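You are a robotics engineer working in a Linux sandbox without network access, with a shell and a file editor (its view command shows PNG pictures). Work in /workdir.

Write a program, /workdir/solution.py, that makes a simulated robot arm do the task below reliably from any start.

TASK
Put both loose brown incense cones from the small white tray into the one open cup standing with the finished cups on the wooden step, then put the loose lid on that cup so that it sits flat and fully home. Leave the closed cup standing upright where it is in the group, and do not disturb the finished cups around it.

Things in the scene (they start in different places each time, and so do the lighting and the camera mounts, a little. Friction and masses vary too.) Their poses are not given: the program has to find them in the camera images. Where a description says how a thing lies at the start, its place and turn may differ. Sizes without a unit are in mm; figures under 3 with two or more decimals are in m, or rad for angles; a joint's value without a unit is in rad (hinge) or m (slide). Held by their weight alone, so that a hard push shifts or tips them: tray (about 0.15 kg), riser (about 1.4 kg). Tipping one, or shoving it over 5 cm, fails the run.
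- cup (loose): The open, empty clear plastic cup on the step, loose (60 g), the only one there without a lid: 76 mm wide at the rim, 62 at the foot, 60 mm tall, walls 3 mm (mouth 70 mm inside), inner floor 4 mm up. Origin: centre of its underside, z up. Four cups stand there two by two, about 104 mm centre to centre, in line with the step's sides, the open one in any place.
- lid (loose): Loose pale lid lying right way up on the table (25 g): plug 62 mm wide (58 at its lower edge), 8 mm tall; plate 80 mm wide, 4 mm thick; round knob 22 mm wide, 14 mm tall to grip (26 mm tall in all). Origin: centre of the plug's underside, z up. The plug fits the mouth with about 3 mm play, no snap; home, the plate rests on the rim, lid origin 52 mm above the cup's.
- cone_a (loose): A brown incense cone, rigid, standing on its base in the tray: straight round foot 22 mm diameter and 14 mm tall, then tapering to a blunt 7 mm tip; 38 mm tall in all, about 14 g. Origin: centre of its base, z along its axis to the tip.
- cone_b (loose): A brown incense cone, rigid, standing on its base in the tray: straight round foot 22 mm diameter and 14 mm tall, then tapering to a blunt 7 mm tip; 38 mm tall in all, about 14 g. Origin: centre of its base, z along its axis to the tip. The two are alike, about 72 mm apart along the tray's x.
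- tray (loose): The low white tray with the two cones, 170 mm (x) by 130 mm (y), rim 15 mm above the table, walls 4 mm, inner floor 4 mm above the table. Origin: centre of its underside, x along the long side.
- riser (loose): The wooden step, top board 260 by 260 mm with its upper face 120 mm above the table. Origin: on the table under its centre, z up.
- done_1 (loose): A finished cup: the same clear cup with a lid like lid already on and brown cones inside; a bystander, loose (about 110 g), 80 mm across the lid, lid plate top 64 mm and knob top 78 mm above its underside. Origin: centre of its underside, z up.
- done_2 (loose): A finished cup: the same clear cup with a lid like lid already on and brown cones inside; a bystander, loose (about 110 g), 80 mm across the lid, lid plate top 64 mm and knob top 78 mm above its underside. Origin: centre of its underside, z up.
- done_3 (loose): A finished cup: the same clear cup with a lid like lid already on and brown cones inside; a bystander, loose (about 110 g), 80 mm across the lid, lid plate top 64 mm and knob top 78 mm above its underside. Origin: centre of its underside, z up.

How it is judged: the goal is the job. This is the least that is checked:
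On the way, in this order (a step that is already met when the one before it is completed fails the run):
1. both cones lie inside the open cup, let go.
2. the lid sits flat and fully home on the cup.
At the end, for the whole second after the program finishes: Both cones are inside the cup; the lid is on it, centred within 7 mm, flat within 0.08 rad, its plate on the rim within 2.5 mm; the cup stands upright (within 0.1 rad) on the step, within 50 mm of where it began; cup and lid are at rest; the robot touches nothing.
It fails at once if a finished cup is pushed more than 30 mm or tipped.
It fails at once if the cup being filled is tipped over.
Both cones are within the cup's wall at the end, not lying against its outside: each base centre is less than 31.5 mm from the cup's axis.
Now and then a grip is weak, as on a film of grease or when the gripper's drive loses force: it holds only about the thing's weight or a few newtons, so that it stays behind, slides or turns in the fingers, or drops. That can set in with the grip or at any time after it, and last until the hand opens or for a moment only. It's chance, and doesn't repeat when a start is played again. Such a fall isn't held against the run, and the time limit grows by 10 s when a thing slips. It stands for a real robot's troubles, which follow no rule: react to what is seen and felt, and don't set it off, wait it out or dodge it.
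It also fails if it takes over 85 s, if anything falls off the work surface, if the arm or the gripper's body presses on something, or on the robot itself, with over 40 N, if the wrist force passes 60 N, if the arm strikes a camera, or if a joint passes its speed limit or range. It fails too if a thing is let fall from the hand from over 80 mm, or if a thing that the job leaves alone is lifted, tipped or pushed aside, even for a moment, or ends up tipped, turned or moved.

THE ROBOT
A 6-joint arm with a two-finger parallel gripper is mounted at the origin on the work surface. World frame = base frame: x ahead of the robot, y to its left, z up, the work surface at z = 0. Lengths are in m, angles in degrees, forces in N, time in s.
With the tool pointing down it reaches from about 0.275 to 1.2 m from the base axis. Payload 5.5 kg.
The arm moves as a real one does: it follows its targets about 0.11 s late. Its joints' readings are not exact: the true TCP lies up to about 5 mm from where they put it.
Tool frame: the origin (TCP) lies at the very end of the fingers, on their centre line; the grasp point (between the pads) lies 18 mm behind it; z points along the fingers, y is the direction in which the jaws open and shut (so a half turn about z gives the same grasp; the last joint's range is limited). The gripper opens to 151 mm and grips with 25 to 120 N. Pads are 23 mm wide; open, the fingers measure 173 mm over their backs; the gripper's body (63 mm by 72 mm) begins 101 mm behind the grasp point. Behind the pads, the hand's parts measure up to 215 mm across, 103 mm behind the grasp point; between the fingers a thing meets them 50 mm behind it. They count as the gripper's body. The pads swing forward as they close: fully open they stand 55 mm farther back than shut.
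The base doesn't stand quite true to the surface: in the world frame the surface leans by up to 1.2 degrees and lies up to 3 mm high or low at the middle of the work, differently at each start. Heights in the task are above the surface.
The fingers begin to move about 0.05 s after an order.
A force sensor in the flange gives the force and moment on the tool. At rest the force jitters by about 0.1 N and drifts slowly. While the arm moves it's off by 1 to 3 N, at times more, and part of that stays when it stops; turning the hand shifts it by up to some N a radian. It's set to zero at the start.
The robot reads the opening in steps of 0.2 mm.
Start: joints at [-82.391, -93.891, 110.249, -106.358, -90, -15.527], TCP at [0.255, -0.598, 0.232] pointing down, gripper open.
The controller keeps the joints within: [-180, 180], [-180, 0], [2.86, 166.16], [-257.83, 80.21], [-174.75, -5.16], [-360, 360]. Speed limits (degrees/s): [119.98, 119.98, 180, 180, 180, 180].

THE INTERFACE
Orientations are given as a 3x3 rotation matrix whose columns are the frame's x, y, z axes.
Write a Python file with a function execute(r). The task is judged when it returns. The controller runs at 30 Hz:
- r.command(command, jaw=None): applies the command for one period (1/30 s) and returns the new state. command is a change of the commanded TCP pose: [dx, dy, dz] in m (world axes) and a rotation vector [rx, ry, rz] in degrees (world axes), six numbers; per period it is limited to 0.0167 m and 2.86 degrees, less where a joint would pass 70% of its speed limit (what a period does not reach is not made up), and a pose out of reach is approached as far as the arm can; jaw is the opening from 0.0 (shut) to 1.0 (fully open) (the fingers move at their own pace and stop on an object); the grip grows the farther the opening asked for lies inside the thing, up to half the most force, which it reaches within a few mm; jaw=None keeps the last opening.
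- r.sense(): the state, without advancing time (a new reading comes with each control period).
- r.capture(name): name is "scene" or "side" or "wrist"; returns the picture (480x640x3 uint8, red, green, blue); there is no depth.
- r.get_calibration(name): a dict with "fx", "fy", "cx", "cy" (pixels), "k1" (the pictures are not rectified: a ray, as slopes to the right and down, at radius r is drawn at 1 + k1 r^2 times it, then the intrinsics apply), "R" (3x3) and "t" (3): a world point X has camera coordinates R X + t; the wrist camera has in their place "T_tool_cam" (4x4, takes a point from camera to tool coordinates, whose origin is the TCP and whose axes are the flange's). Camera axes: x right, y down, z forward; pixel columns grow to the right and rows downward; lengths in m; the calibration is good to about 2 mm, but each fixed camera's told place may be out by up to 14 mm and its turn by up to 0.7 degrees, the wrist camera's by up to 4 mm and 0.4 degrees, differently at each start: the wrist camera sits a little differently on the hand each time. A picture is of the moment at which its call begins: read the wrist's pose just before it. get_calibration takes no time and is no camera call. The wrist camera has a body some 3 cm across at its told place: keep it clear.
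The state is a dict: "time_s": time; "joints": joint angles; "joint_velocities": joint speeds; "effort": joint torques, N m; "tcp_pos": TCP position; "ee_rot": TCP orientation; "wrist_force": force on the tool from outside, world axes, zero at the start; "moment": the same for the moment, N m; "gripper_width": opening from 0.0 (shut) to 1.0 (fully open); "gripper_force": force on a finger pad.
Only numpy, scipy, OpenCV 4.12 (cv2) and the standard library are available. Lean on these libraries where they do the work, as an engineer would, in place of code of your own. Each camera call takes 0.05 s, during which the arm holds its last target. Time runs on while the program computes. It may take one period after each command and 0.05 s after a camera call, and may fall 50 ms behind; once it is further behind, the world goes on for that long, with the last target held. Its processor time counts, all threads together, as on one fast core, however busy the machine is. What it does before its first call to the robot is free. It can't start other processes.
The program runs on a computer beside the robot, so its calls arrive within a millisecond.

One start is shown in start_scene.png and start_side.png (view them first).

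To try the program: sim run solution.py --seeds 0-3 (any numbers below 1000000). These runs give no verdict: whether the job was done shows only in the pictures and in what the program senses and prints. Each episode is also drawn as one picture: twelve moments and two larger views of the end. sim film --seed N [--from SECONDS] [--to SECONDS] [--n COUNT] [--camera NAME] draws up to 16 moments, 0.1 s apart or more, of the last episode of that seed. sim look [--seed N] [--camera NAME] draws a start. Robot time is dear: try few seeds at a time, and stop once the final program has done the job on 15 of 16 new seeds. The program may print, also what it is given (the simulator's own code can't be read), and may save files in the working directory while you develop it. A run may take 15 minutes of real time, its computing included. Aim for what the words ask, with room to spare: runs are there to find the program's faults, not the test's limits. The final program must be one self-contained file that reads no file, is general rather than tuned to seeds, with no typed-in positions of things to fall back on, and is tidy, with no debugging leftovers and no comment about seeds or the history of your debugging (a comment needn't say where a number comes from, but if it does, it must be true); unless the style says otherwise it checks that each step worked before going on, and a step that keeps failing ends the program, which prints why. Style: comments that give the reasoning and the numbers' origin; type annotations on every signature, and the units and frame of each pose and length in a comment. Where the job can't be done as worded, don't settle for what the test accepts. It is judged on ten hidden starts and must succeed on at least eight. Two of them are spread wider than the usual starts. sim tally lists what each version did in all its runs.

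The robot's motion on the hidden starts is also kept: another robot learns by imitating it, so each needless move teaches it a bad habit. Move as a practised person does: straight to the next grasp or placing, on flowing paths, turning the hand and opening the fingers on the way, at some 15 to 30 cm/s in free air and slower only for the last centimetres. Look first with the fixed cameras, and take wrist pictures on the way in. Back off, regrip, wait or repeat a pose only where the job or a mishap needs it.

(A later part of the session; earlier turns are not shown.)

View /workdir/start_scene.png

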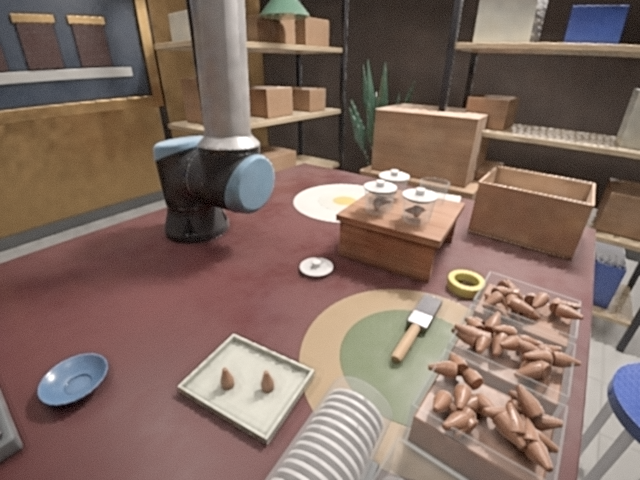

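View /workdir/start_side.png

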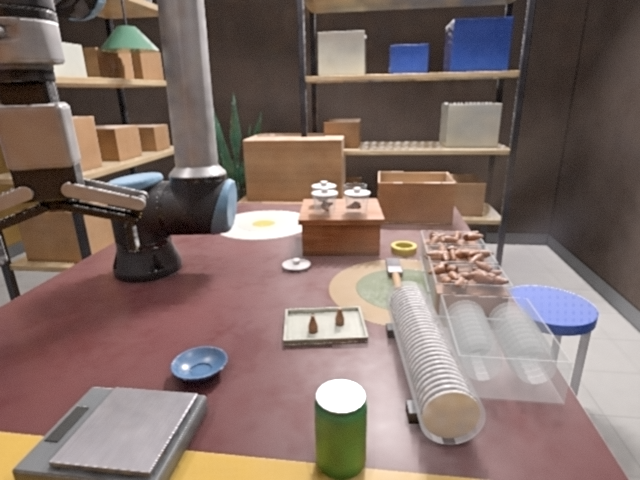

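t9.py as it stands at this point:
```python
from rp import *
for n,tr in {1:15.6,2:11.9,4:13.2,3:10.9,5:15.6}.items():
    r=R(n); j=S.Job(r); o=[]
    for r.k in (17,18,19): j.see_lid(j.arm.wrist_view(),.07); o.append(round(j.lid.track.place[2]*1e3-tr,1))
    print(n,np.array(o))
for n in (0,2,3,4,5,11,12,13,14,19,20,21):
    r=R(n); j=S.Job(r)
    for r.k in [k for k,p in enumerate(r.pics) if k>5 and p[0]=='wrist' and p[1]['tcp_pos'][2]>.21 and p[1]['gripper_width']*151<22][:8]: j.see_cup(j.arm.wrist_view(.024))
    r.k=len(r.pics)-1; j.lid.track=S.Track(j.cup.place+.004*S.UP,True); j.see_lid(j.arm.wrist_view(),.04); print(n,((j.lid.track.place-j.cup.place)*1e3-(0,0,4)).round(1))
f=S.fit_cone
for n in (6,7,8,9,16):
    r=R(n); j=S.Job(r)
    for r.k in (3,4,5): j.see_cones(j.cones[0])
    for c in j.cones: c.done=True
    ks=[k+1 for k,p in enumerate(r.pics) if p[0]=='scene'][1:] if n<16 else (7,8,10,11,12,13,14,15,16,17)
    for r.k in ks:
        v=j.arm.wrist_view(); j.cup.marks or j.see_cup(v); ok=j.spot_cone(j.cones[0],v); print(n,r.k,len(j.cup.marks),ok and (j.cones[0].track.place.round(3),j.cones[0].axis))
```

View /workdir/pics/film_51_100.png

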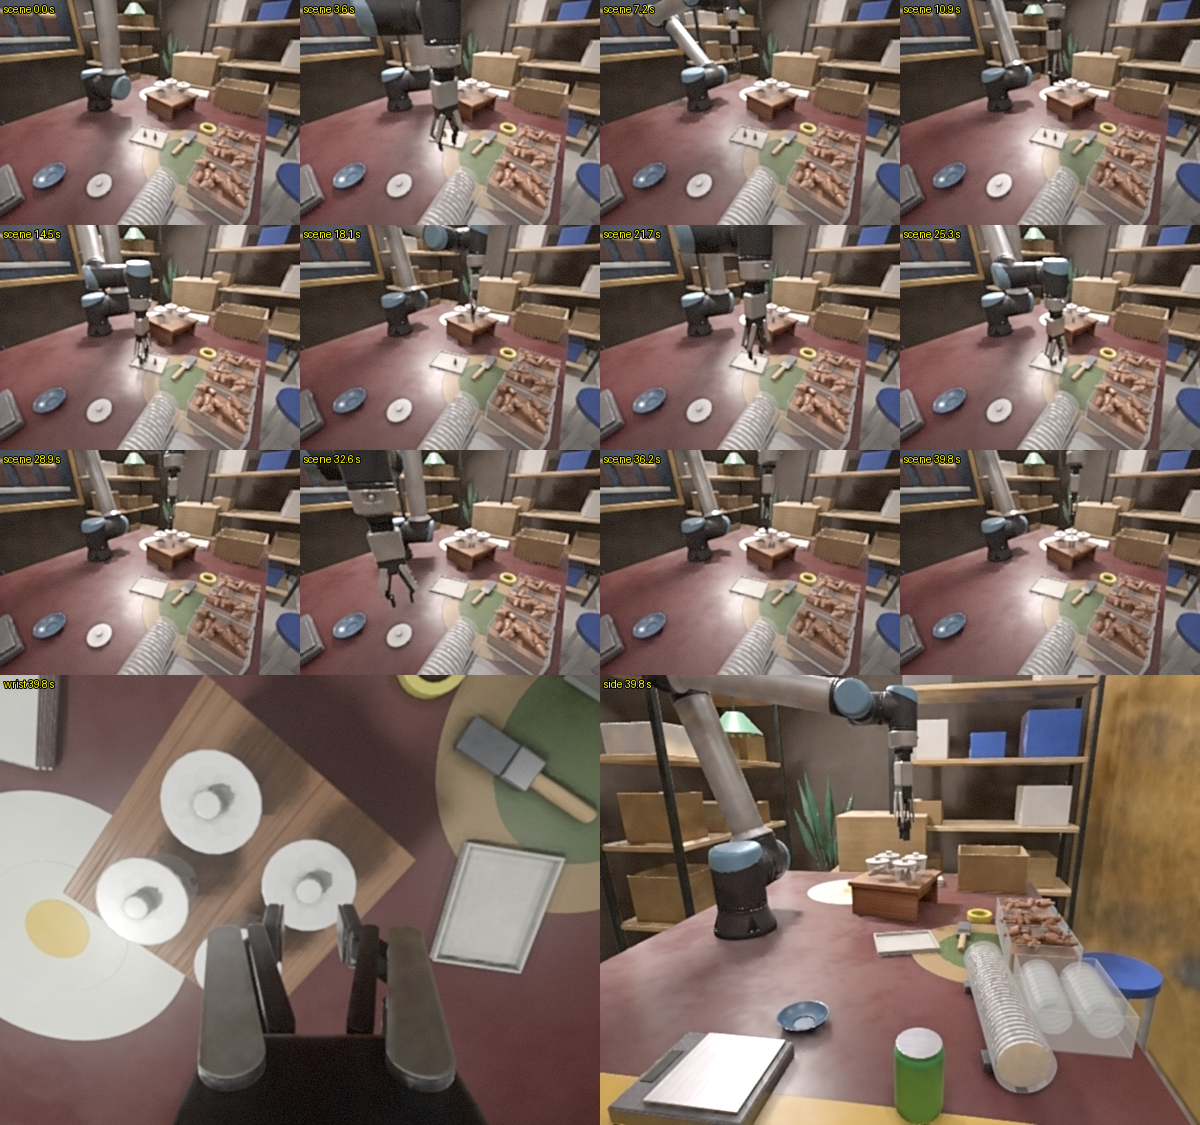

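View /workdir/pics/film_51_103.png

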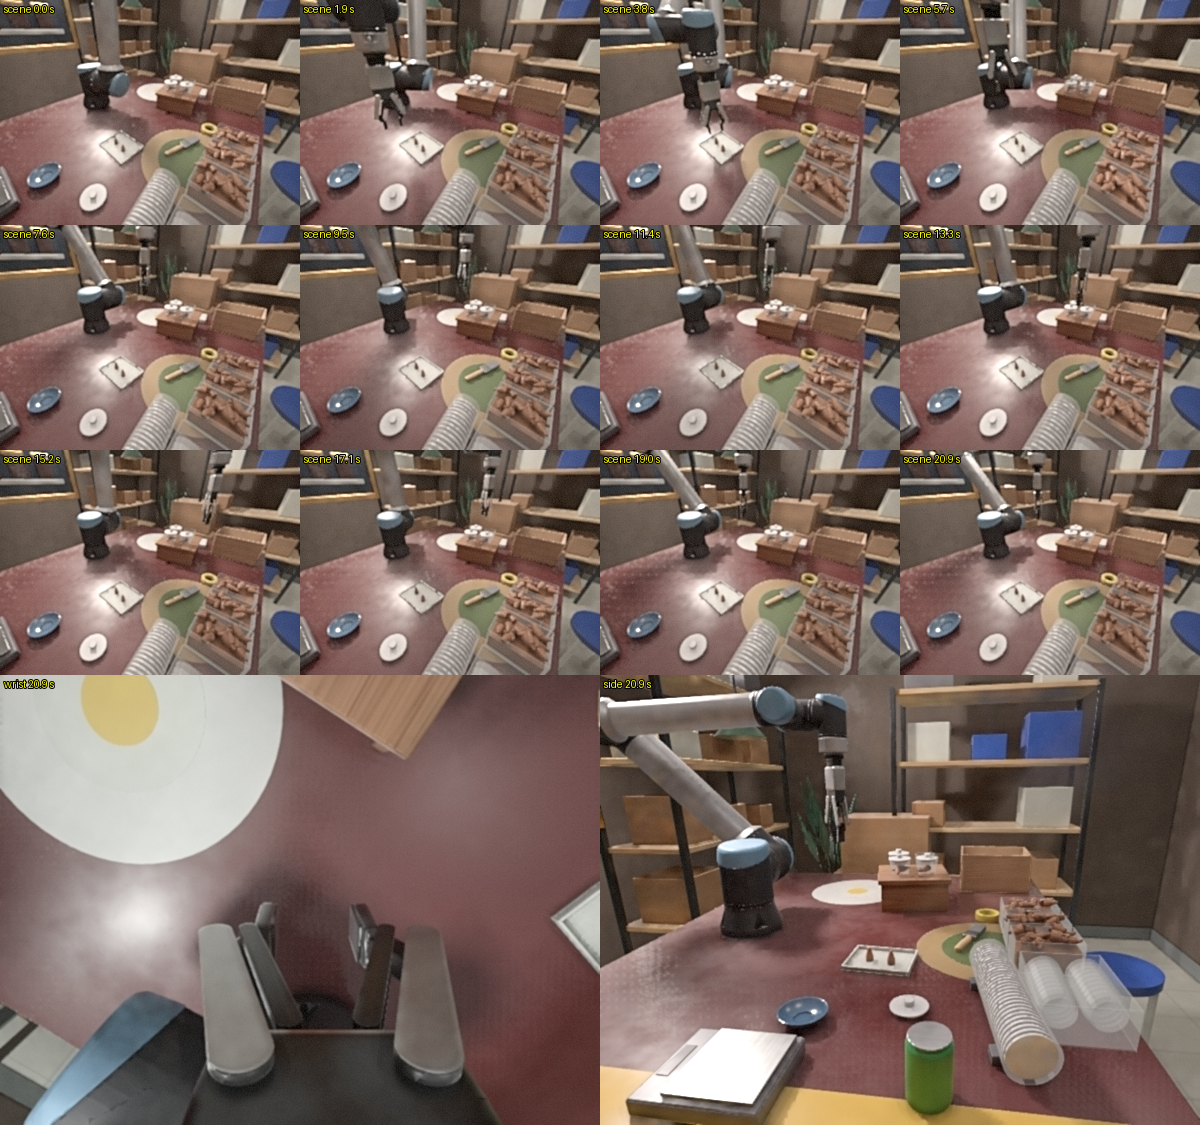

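```bash
cd /workdir && echo '{"v":1}' > cfg.json; sim run dev.py --seeds 100,103 2>&1 | head -120; cat show.py; cat rp.py; ls runs | wc -l
```

```text
seed 100: ran (38.54 s, 0.89 s of it while the program computed)
  peaks (forces smoothed over 0.04 s; joint_speed as a share of its limit): {'wrist_N': 8.9, 'joint_speed': 0.29}
  printed:
      add warmth False [ 639. -208.    4.] 0
      add warmth False [ 619. -134.    4.] 0
      add warmth False [ 639. -208.    4.] 0
      add warmth False [ 619. -134.    4.] 0
      add warmth False [ 639. -208.    4.] 0
      add warmth False [ 619. -134.    4.] 0
    2.7 s, cone 1: it is not where it was expected
      fit_cone 0.27 [ 0.807 -0.107  0.002] 75
      fit_cone 0.61 [ 0.555 -0.055  0.002] None
      add paleness True [487.2 211.6 182.1] 1
      fit_cone 0.49 [0.547 0.193 0.122] 270
      fit_cone 0.49 [0.344 0.335 0.122] 90
      fit_cone 0.44 [0.539 0.164 0.122] 60
      fit_cone 0.84 [ 0.555 -0.054  0.002] None
      fit_cone 0.87 [ 0.501 -0.07   0.002] None
      fit_cone 0.80 [ 0.5   -0.069  0.002] None
      creep True 10.3
      add paleness True [486.6 214.7 181.1] 1
      add paleness True [486.8 213.4 178.6] 1
      new_in_cup 0.34
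      add warmth False [ 619. -134.    4.] 0
      add warmth False [ 619. -134.    4.] 0
      add warmth False [ 619. -134.    4.] 0
    19.0 s, cone 2: it is not where it was expected
      fit_cone 0.83 [ 0.555 -0.055  0.002] None
      fit_cone 0.42 [0.521 0.13  0.002] 180
      fit_cone 0.82 [ 0.555 -0.054  0.002] None
      creep True 10.9
      add paleness True [486.9 212.2 183.7] 1
      add paleness True [486.3 212.8 180.5] 1
      add paleness True [486.8 212.2 179.3] 1
      new_in_cup 0.45
      add paleness True [ 549.5 -372.6   24.3] 1
      add paleness True [ 547.6 -372.5   12.4] 1
      add paleness True [486.5 211.3 180.9] 1
      creep True 3.8
      add paleness True [485.6 210.4 185.4] 1
      home? off 1.2 dz 0.5
    Done: both cones are in the cup and the lid is home.
    rec 31
seed 103: ran (25.95 s, 0.13 s of it while the program computed)
  peaks (forces smoothed over 0.04 s; joint_speed as a share of its limit): {'wrist_N': 10.72, 'joint_speed': 0.28}
  printed:
      add warmth True [ 428.2 -193.3    2.2] 1
      add warmth True [ 487.4 -203.9    1.6] 1
      add warmth True [ 428.3 -192.7    0.5] 2
      add warmth True [ 487.8 -204.     1.2] 2
      add warmth True [ 428.3 -192.7    0.5] 3
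      add warmth True [ 488.1 -203.7   -0.2] 3
      add paleness True [519.4 407.9 179. ] 1
      add paleness True [519.6 408.2 179.5] 1
      new_in_cup 0.33
      add warmth True [ 488.2 -204.1    1.3] 4
      add warmth True [ 488.4 -203.9    2.7] 4
      add paleness True [519.7 408.2 179.3] 1
      new_in_cup 0.21
      add paleness True [ 559.4 -400.5   11.2] 1
      add paleness True [ 559.  -399.9    9.6] 1
      add paleness True [519.4 408.1 178.4] 1
      creep True 3.1
      add paleness True [519.3 407.6 181.8] 1
      home? off 0.5 dz -0.6
    Done: both cones are in the cup and the lid is home.
    rec 30
seed 100 drawn, picture: /workdir/pics/film_53_100.png
seed 103 drawn, picture: /workdir/pics/film_53_103.png
2 run
from ut import *
import sys
pics,log=pickle.load(open(f'runs/r{sys.argv[1]}.pkl','rb'))
a=int(sys.argv[2]) if len(sys.argv)>2 else 3; b=int(sys.argv[3]) if len(sys.argv)>3 else 99
L=[]
for k,(n,s,im,c) in enumerate(pics):
    if not a<=k<b: continue
    im=im.copy(); cv2.putText(im,f"{k} t={s['time_s']:.1f} {s['tcp_pos'].round(3)} w={s['gripper_width']*151:.1f}",(5,20),0,.6,(255,255,0),2); L.append(im)
g=grid(L,4 if len(L)>9 else 3)
save('m.png',cv2.resize(g,None,fx=.78,fy=.78,interpolation=cv2.INTER_AREA) if len(L)>9 else g)
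from ut import *
import solution as S, io, contextlib
class R:
    def __init__(s,n): s.pics,s.log=pickle.load(open(f'runs/r{n}.pkl','rb')); s.k=0
    def sense(s): return s.pics[s.k][1]
    def capture(s,n): return s.pics[s.k][2] if n=='wrist' else [p for p in s.pics if p[0]==n][0][2]
    def get_calibration(s,n): return [p for p in s.pics if p[0]==n][0][3]
def quiet(): return contextlib.redirect_stdout(io.StringIO())
32
```

```bash
cd /workdir && python show.py 30 0 9 && cp m.png m30.png && python show.py 31 0 9 && cat ut.py t5.py
```

View /workdir/m30.png

View /workdir/m.png

```text
import numpy as np, cv2, pickle
np.set_printoptions(precision=4,suppress=True,linewidth=160)
def proj(c,X):
    P=X@c['R'].T+c['t']; xy=P[...,:2]/P[...,2:]
    xy=xy*(1+c['k1']*(xy**2).sum(-1,keepdims=True))
    return xy*[c['fx'],c['fy']]+[c['cx'],c['cy']]
def top(img,c,z,x0=0.0,x1=1.1,y0=-0.75,y1=0.75,res=0.003):
    X,Y=np.meshgrid(np.arange(x0,x1,res),np.arange(y1,y0,-res))
    uv=proj(c,np.stack([X,Y,0*X+z],-1)).astype('f4')
    return cv2.remap(img,uv,None,cv2.INTER_LINEAR)
def save(n,im): cv2.imwrite(n,im[...,::-1] if im.ndim==3 else im)
def grid(L,n):
    L=list(L)
    while len(L)%n: L.append(0*L[0])
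    return np.vstack([np.hstack(L[i:i+n]) for i in range(0,len(L),n)])
import solution as S,pickle,time,numpy as np
np.set_printoptions(suppress=True)
for i in range(16):
    d=pickle.load(open(f'data/s{i}.pkl','rb'))
    V=[S.View(d[n],d['cal_'+n],d['cal_'+n]['R'].T,-d['cal_'+n]['R'].T@d['cal_'+n]['t']) for n in('scene','side')]
    t=time.process_time(); c=S.calibrate_wrist(d['wrist'],d['cal_wrist'])[1]-d['cal_wrist']['T_tool_cam'][:3,3]
    tr=S.survey_tray(V[0]); l=S.survey_lid(V[0]); cu=S.survey_cups(*V)
    p=S.Plan(V[0],tr[0],.1,.002); w=p.mean(S.warmth(p.rgb),.011); ws=[round(float(w[S.apart(p.points,x)<.001][0]),2) for x in tr[2]]
    print(i,(c*1e3).round(1),np.round(tr[2],3)[:,:2].tolist(),ws,round(l[0],2),l[1].round(3),cu[0].round(3),round(time.process_time()-t,2))
```

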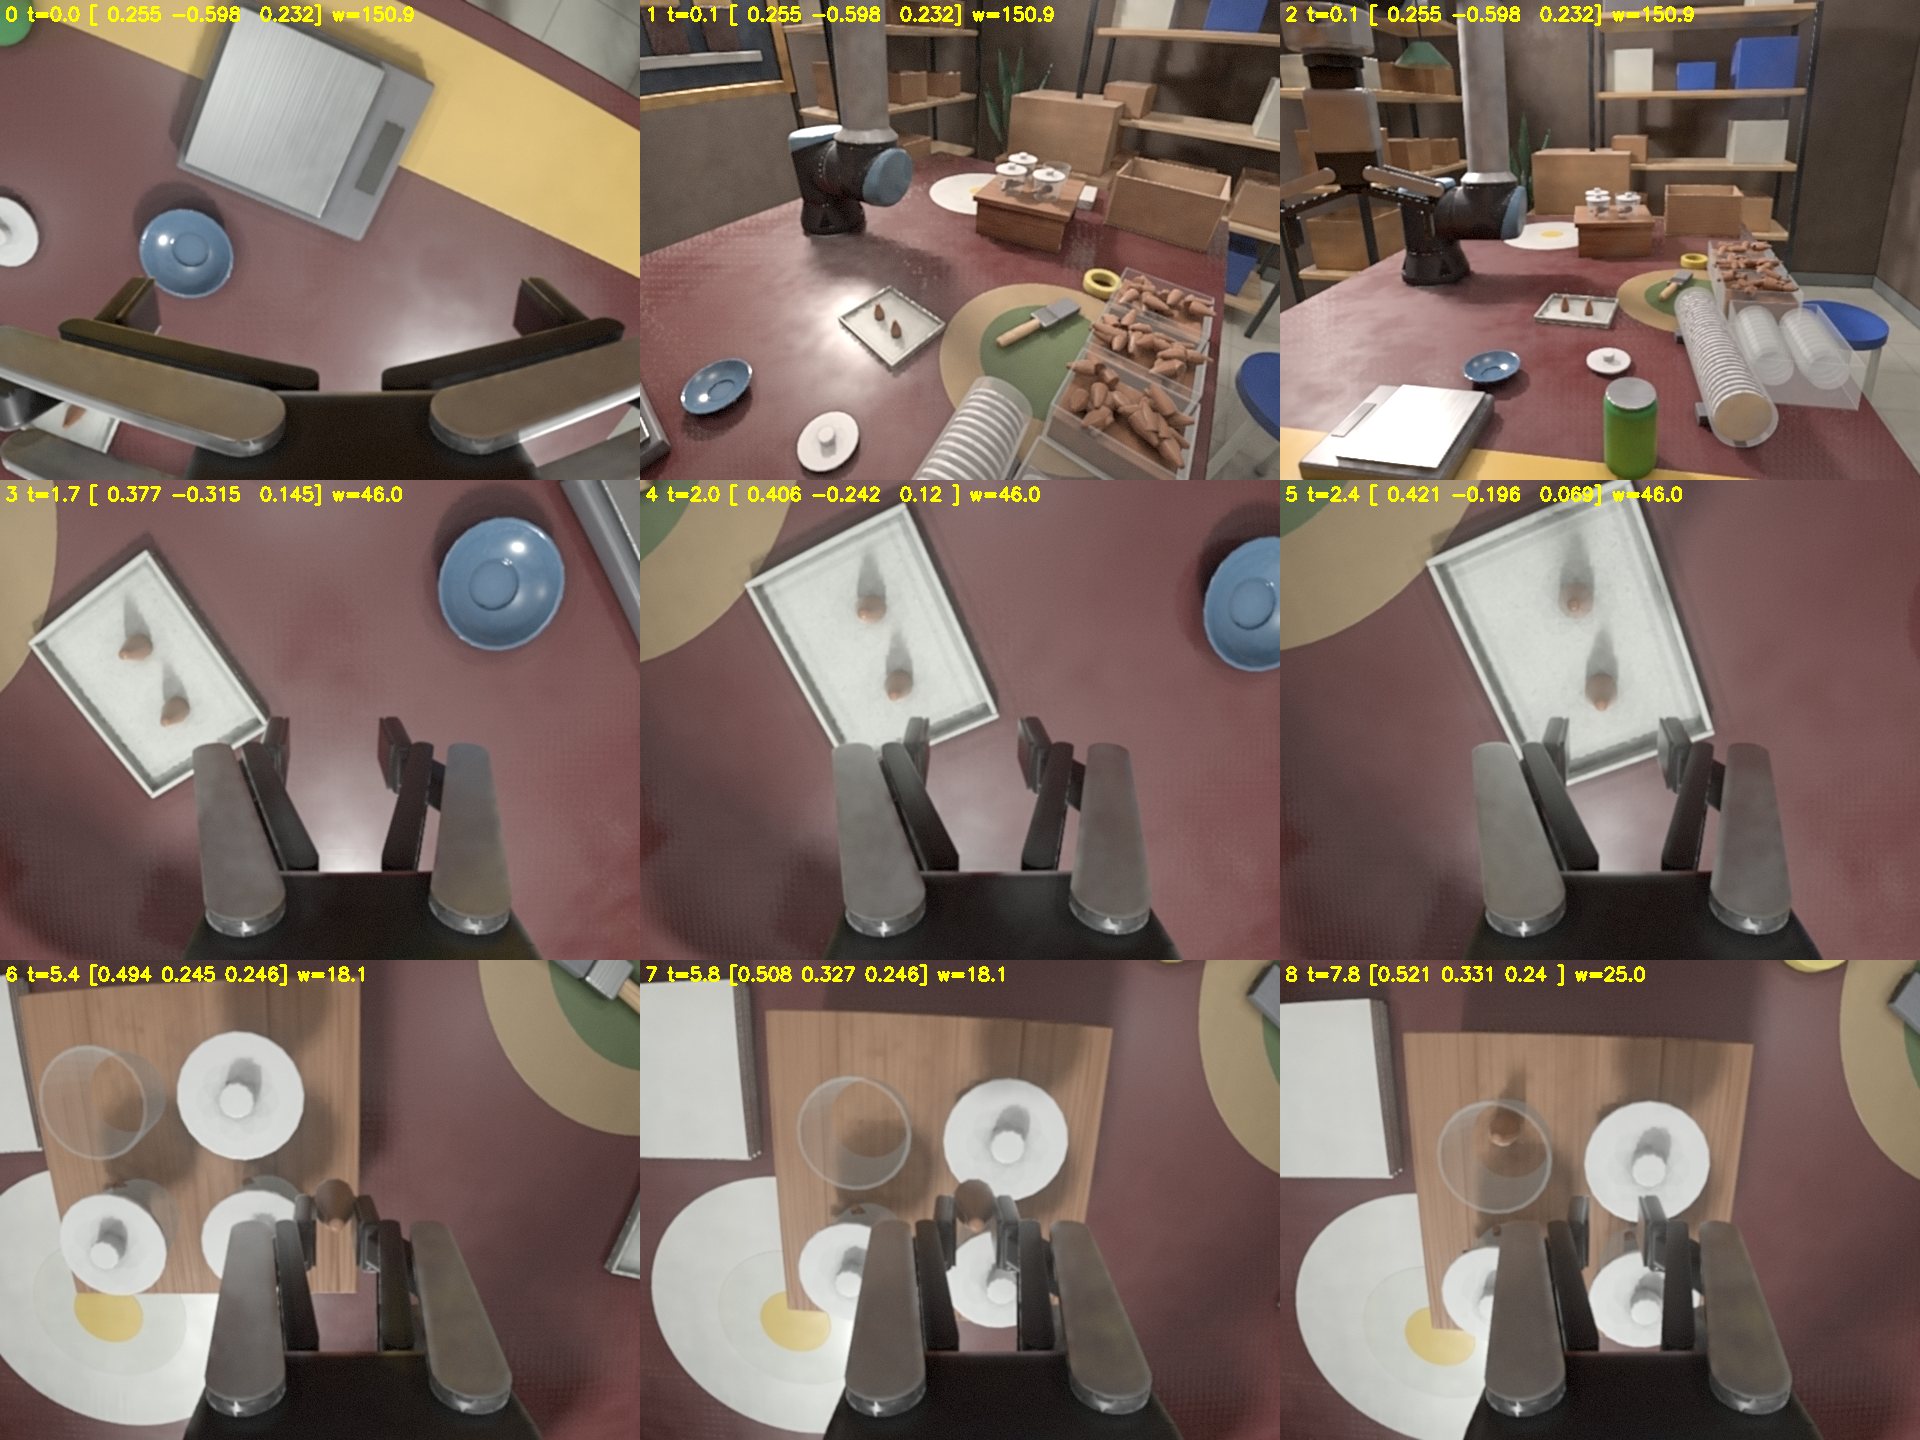

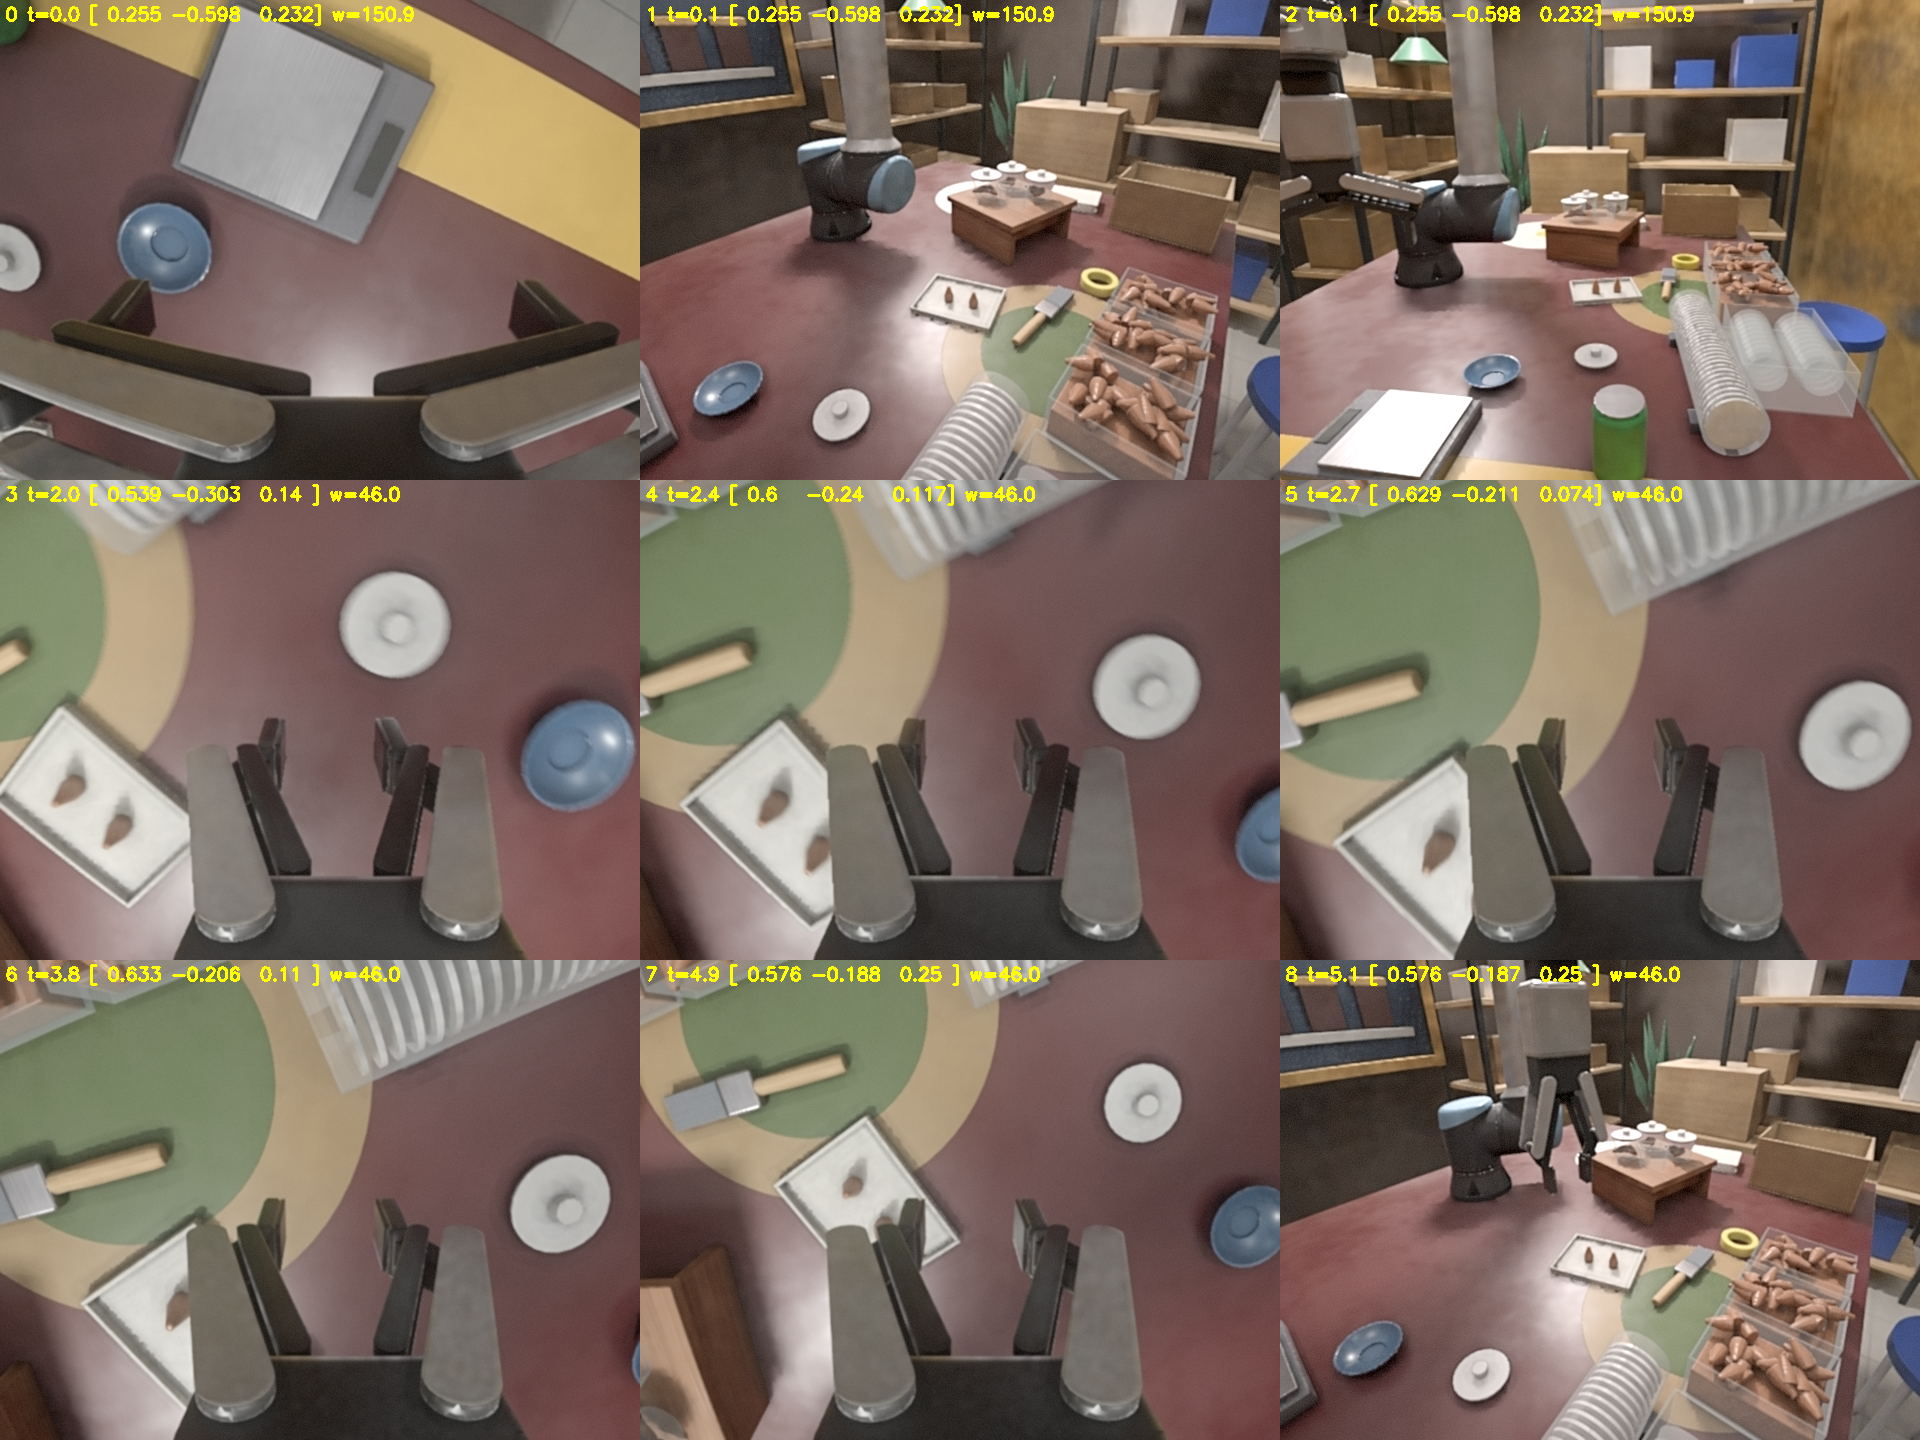

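```bash
cd /workdir && ls; cat > t9.py <<'E'
from rp import *
def views():
    for i in range(16):
        d=pickle.load(open(f'data/s{i}.pkl','rb')); yield f's{i}',[S.View(d[n],d['cal_'+n],d['cal_'+n]['R'].T,-d['cal_'+n]['R'].T@d['cal_'+n]['t']) for n in('scene','side')]
    for k in (30,31):
        p,_=pickle.load(open(f'runs/r{k}.pkl','rb')); yield f'r{k}',[S.View(x[2],x[3],x[3]['R'].T,-x[3]['R'].T@x[3]['t']) for x in p[1:3]]
if __name__=='__main__':
  for n,V in views():
    plan=S.table_plan(V[0],S.TRAY_RIM,.005); sl,ti=plan.slopes(.025),plan.tint(.055)
    m=np.max([plan.match(sl,S.rectangle(S.TRAY_SIZE,y)) for y in np.linspace(0,np.pi,24,endpoint=False)],axis=0)
    out=[]
    for s,p in plan.peaks(m-3*ti,3,.06):
        k=S.apart(plan.points,p)<.001; out.append('%.2f(%.2f,%.2f) %s'%(s,m[k][0],ti[k][0],p[:2].round(2)))
    print(n,*out,sep=' | ')
E
python t9.py; grep -l "data/s" *.py
```

```text
a.png
b.png
c.png
cf.py
cfg.json
d.png
data
dev.py
dev_deep.py
dev_drop.py
dev_touch.py
f.png
fx.py
handcal.py
m.png
m2.png
m30.png
pics
probe0.py
probe1.py
prof.py
rp.py
runs
show.py
solution.py
start_scene.png
start_side.png
t1.py
t10.py
t11.py
t2.py
t3.py
t4.py
t5.py
t6.py
t7.py
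t8.py
t9.py
ut.py
v1.py
vis.py
s0 | 0.57(0.57,0.00) [ 0.52 -0.18] | 0.44(0.44,0.00) [ 0.58 -0.01] | 0.42(0.42,0.00) [ 0.61 -0.1 ]
s1 | 0.66(0.66,0.00) [ 0.58 -0.13] | 0.47(0.47,0.00) [ 0.5  -0.15] | 0.38(0.38,0.00) [ 0.64 -0.12]
s2 | 0.77(0.83,0.02) [ 0.58 -0.1 ] | 0.51(0.51,0.00) [0.52 0.58] | 0.41(0.41,0.00) [0.5  0.64]
s3 | 0.85(0.87,0.01) [ 0.42 -0.38] | 0.37(0.37,0.00) [ 0.74 -0.27] | 0.31(0.31,0.00) [ 0.32 -0.6 ]
s4 | 0.78(0.79,0.00) [ 0.46 -0.16] | 0.42(0.42,0.00) [ 0.75 -0.2 ] | 0.40(0.40,0.00) [ 0.71 -0.26]
s5 | 0.67(0.72,0.01) [ 0.45 -0.13] | 0.48(0.48,0.00) [0.25 0.38] | 0.45(0.45,0.00) [ 0.46 -0.4 ]
s6 | 0.72(0.76,0.01) [ 0.48 -0.08] | 0.35(0.35,0.00) [ 0.7  -0.24] | 0.31(0.31,0.00) [ 0.76 -0.26]
s7 | 0.78(0.84,0.02) [0.55 0.02] | 0.39(0.39,0.00) [ 0.75 -0.25] | 0.35(0.35,0.00) [0.22 0.28]
s8 | 0.76(0.76,0.00) [ 0.57 -0.18] | 0.41(0.42,0.00) [ 0.44 -0.34] | 0.41(0.41,0.00) [ 0.74 -0.24]
s9 | 0.68(0.75,0.02) [ 0.54 -0.33] | 0.44(0.44,0.00) [ 0.64 -0.12] | 0.42(0.42,0.00) [ 0.64 -0.04]
s10 | 0.54(0.54,0.00) [ 0.52 -0.12] | 0.39(0.43,0.01) [ 0.4  -0.04] | 0.39(0.39,0.00) [ 0.55 -0.25]
s11 | 0.83(0.83,0.00) [ 0.54 -0.25] | 0.45(0.45,0.00) [0.53 0.58] | 0.43(0.43,0.00) [0.28 0.32]
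s12 | 0.72(0.75,0.01) [ 0.52 -0.35] | 0.42(0.43,0.00) [ 0.5  -0.44] | 0.40(0.40,0.00) [ 0.74 -0.26]
s13 | 0.80(0.80,0.00) [ 0.52 -0.12] | 0.53(0.53,0.00) [0.46 0.48] | 0.44(0.44,0.00) [ 0.74 -0.16]
s14 | 0.74(0.78,0.01) [ 0.5  -0.04] | 0.35(0.35,0.00) [ 0.73 -0.24] | 0.29(0.36,0.02) [ 0.56 -0.06]
s15 | 0.81(0.81,0.00) [ 0.49 -0.18] | 0.44(0.44,0.00) [0.28 0.34] | 0.35(0.35,0.00) [ 0.74 -0.25]
r30 | 0.53(0.59,0.02) [ 0.46 -0.2 ] | 0.44(0.44,0.00) [ 0.41 -0.24] | 0.39(0.40,0.00) [ 0.45 -0.29]
r31 | 0.51(0.51,0.00) [ 0.57 -0.19] | 0.49(0.52,0.01) [ 0.52 -0.04] | 0.46(0.46,0.00) [ 0.49 -0.1 ]
fx.py
handcal.py
probe0.py
t1.py
t5.py
t9.py
```

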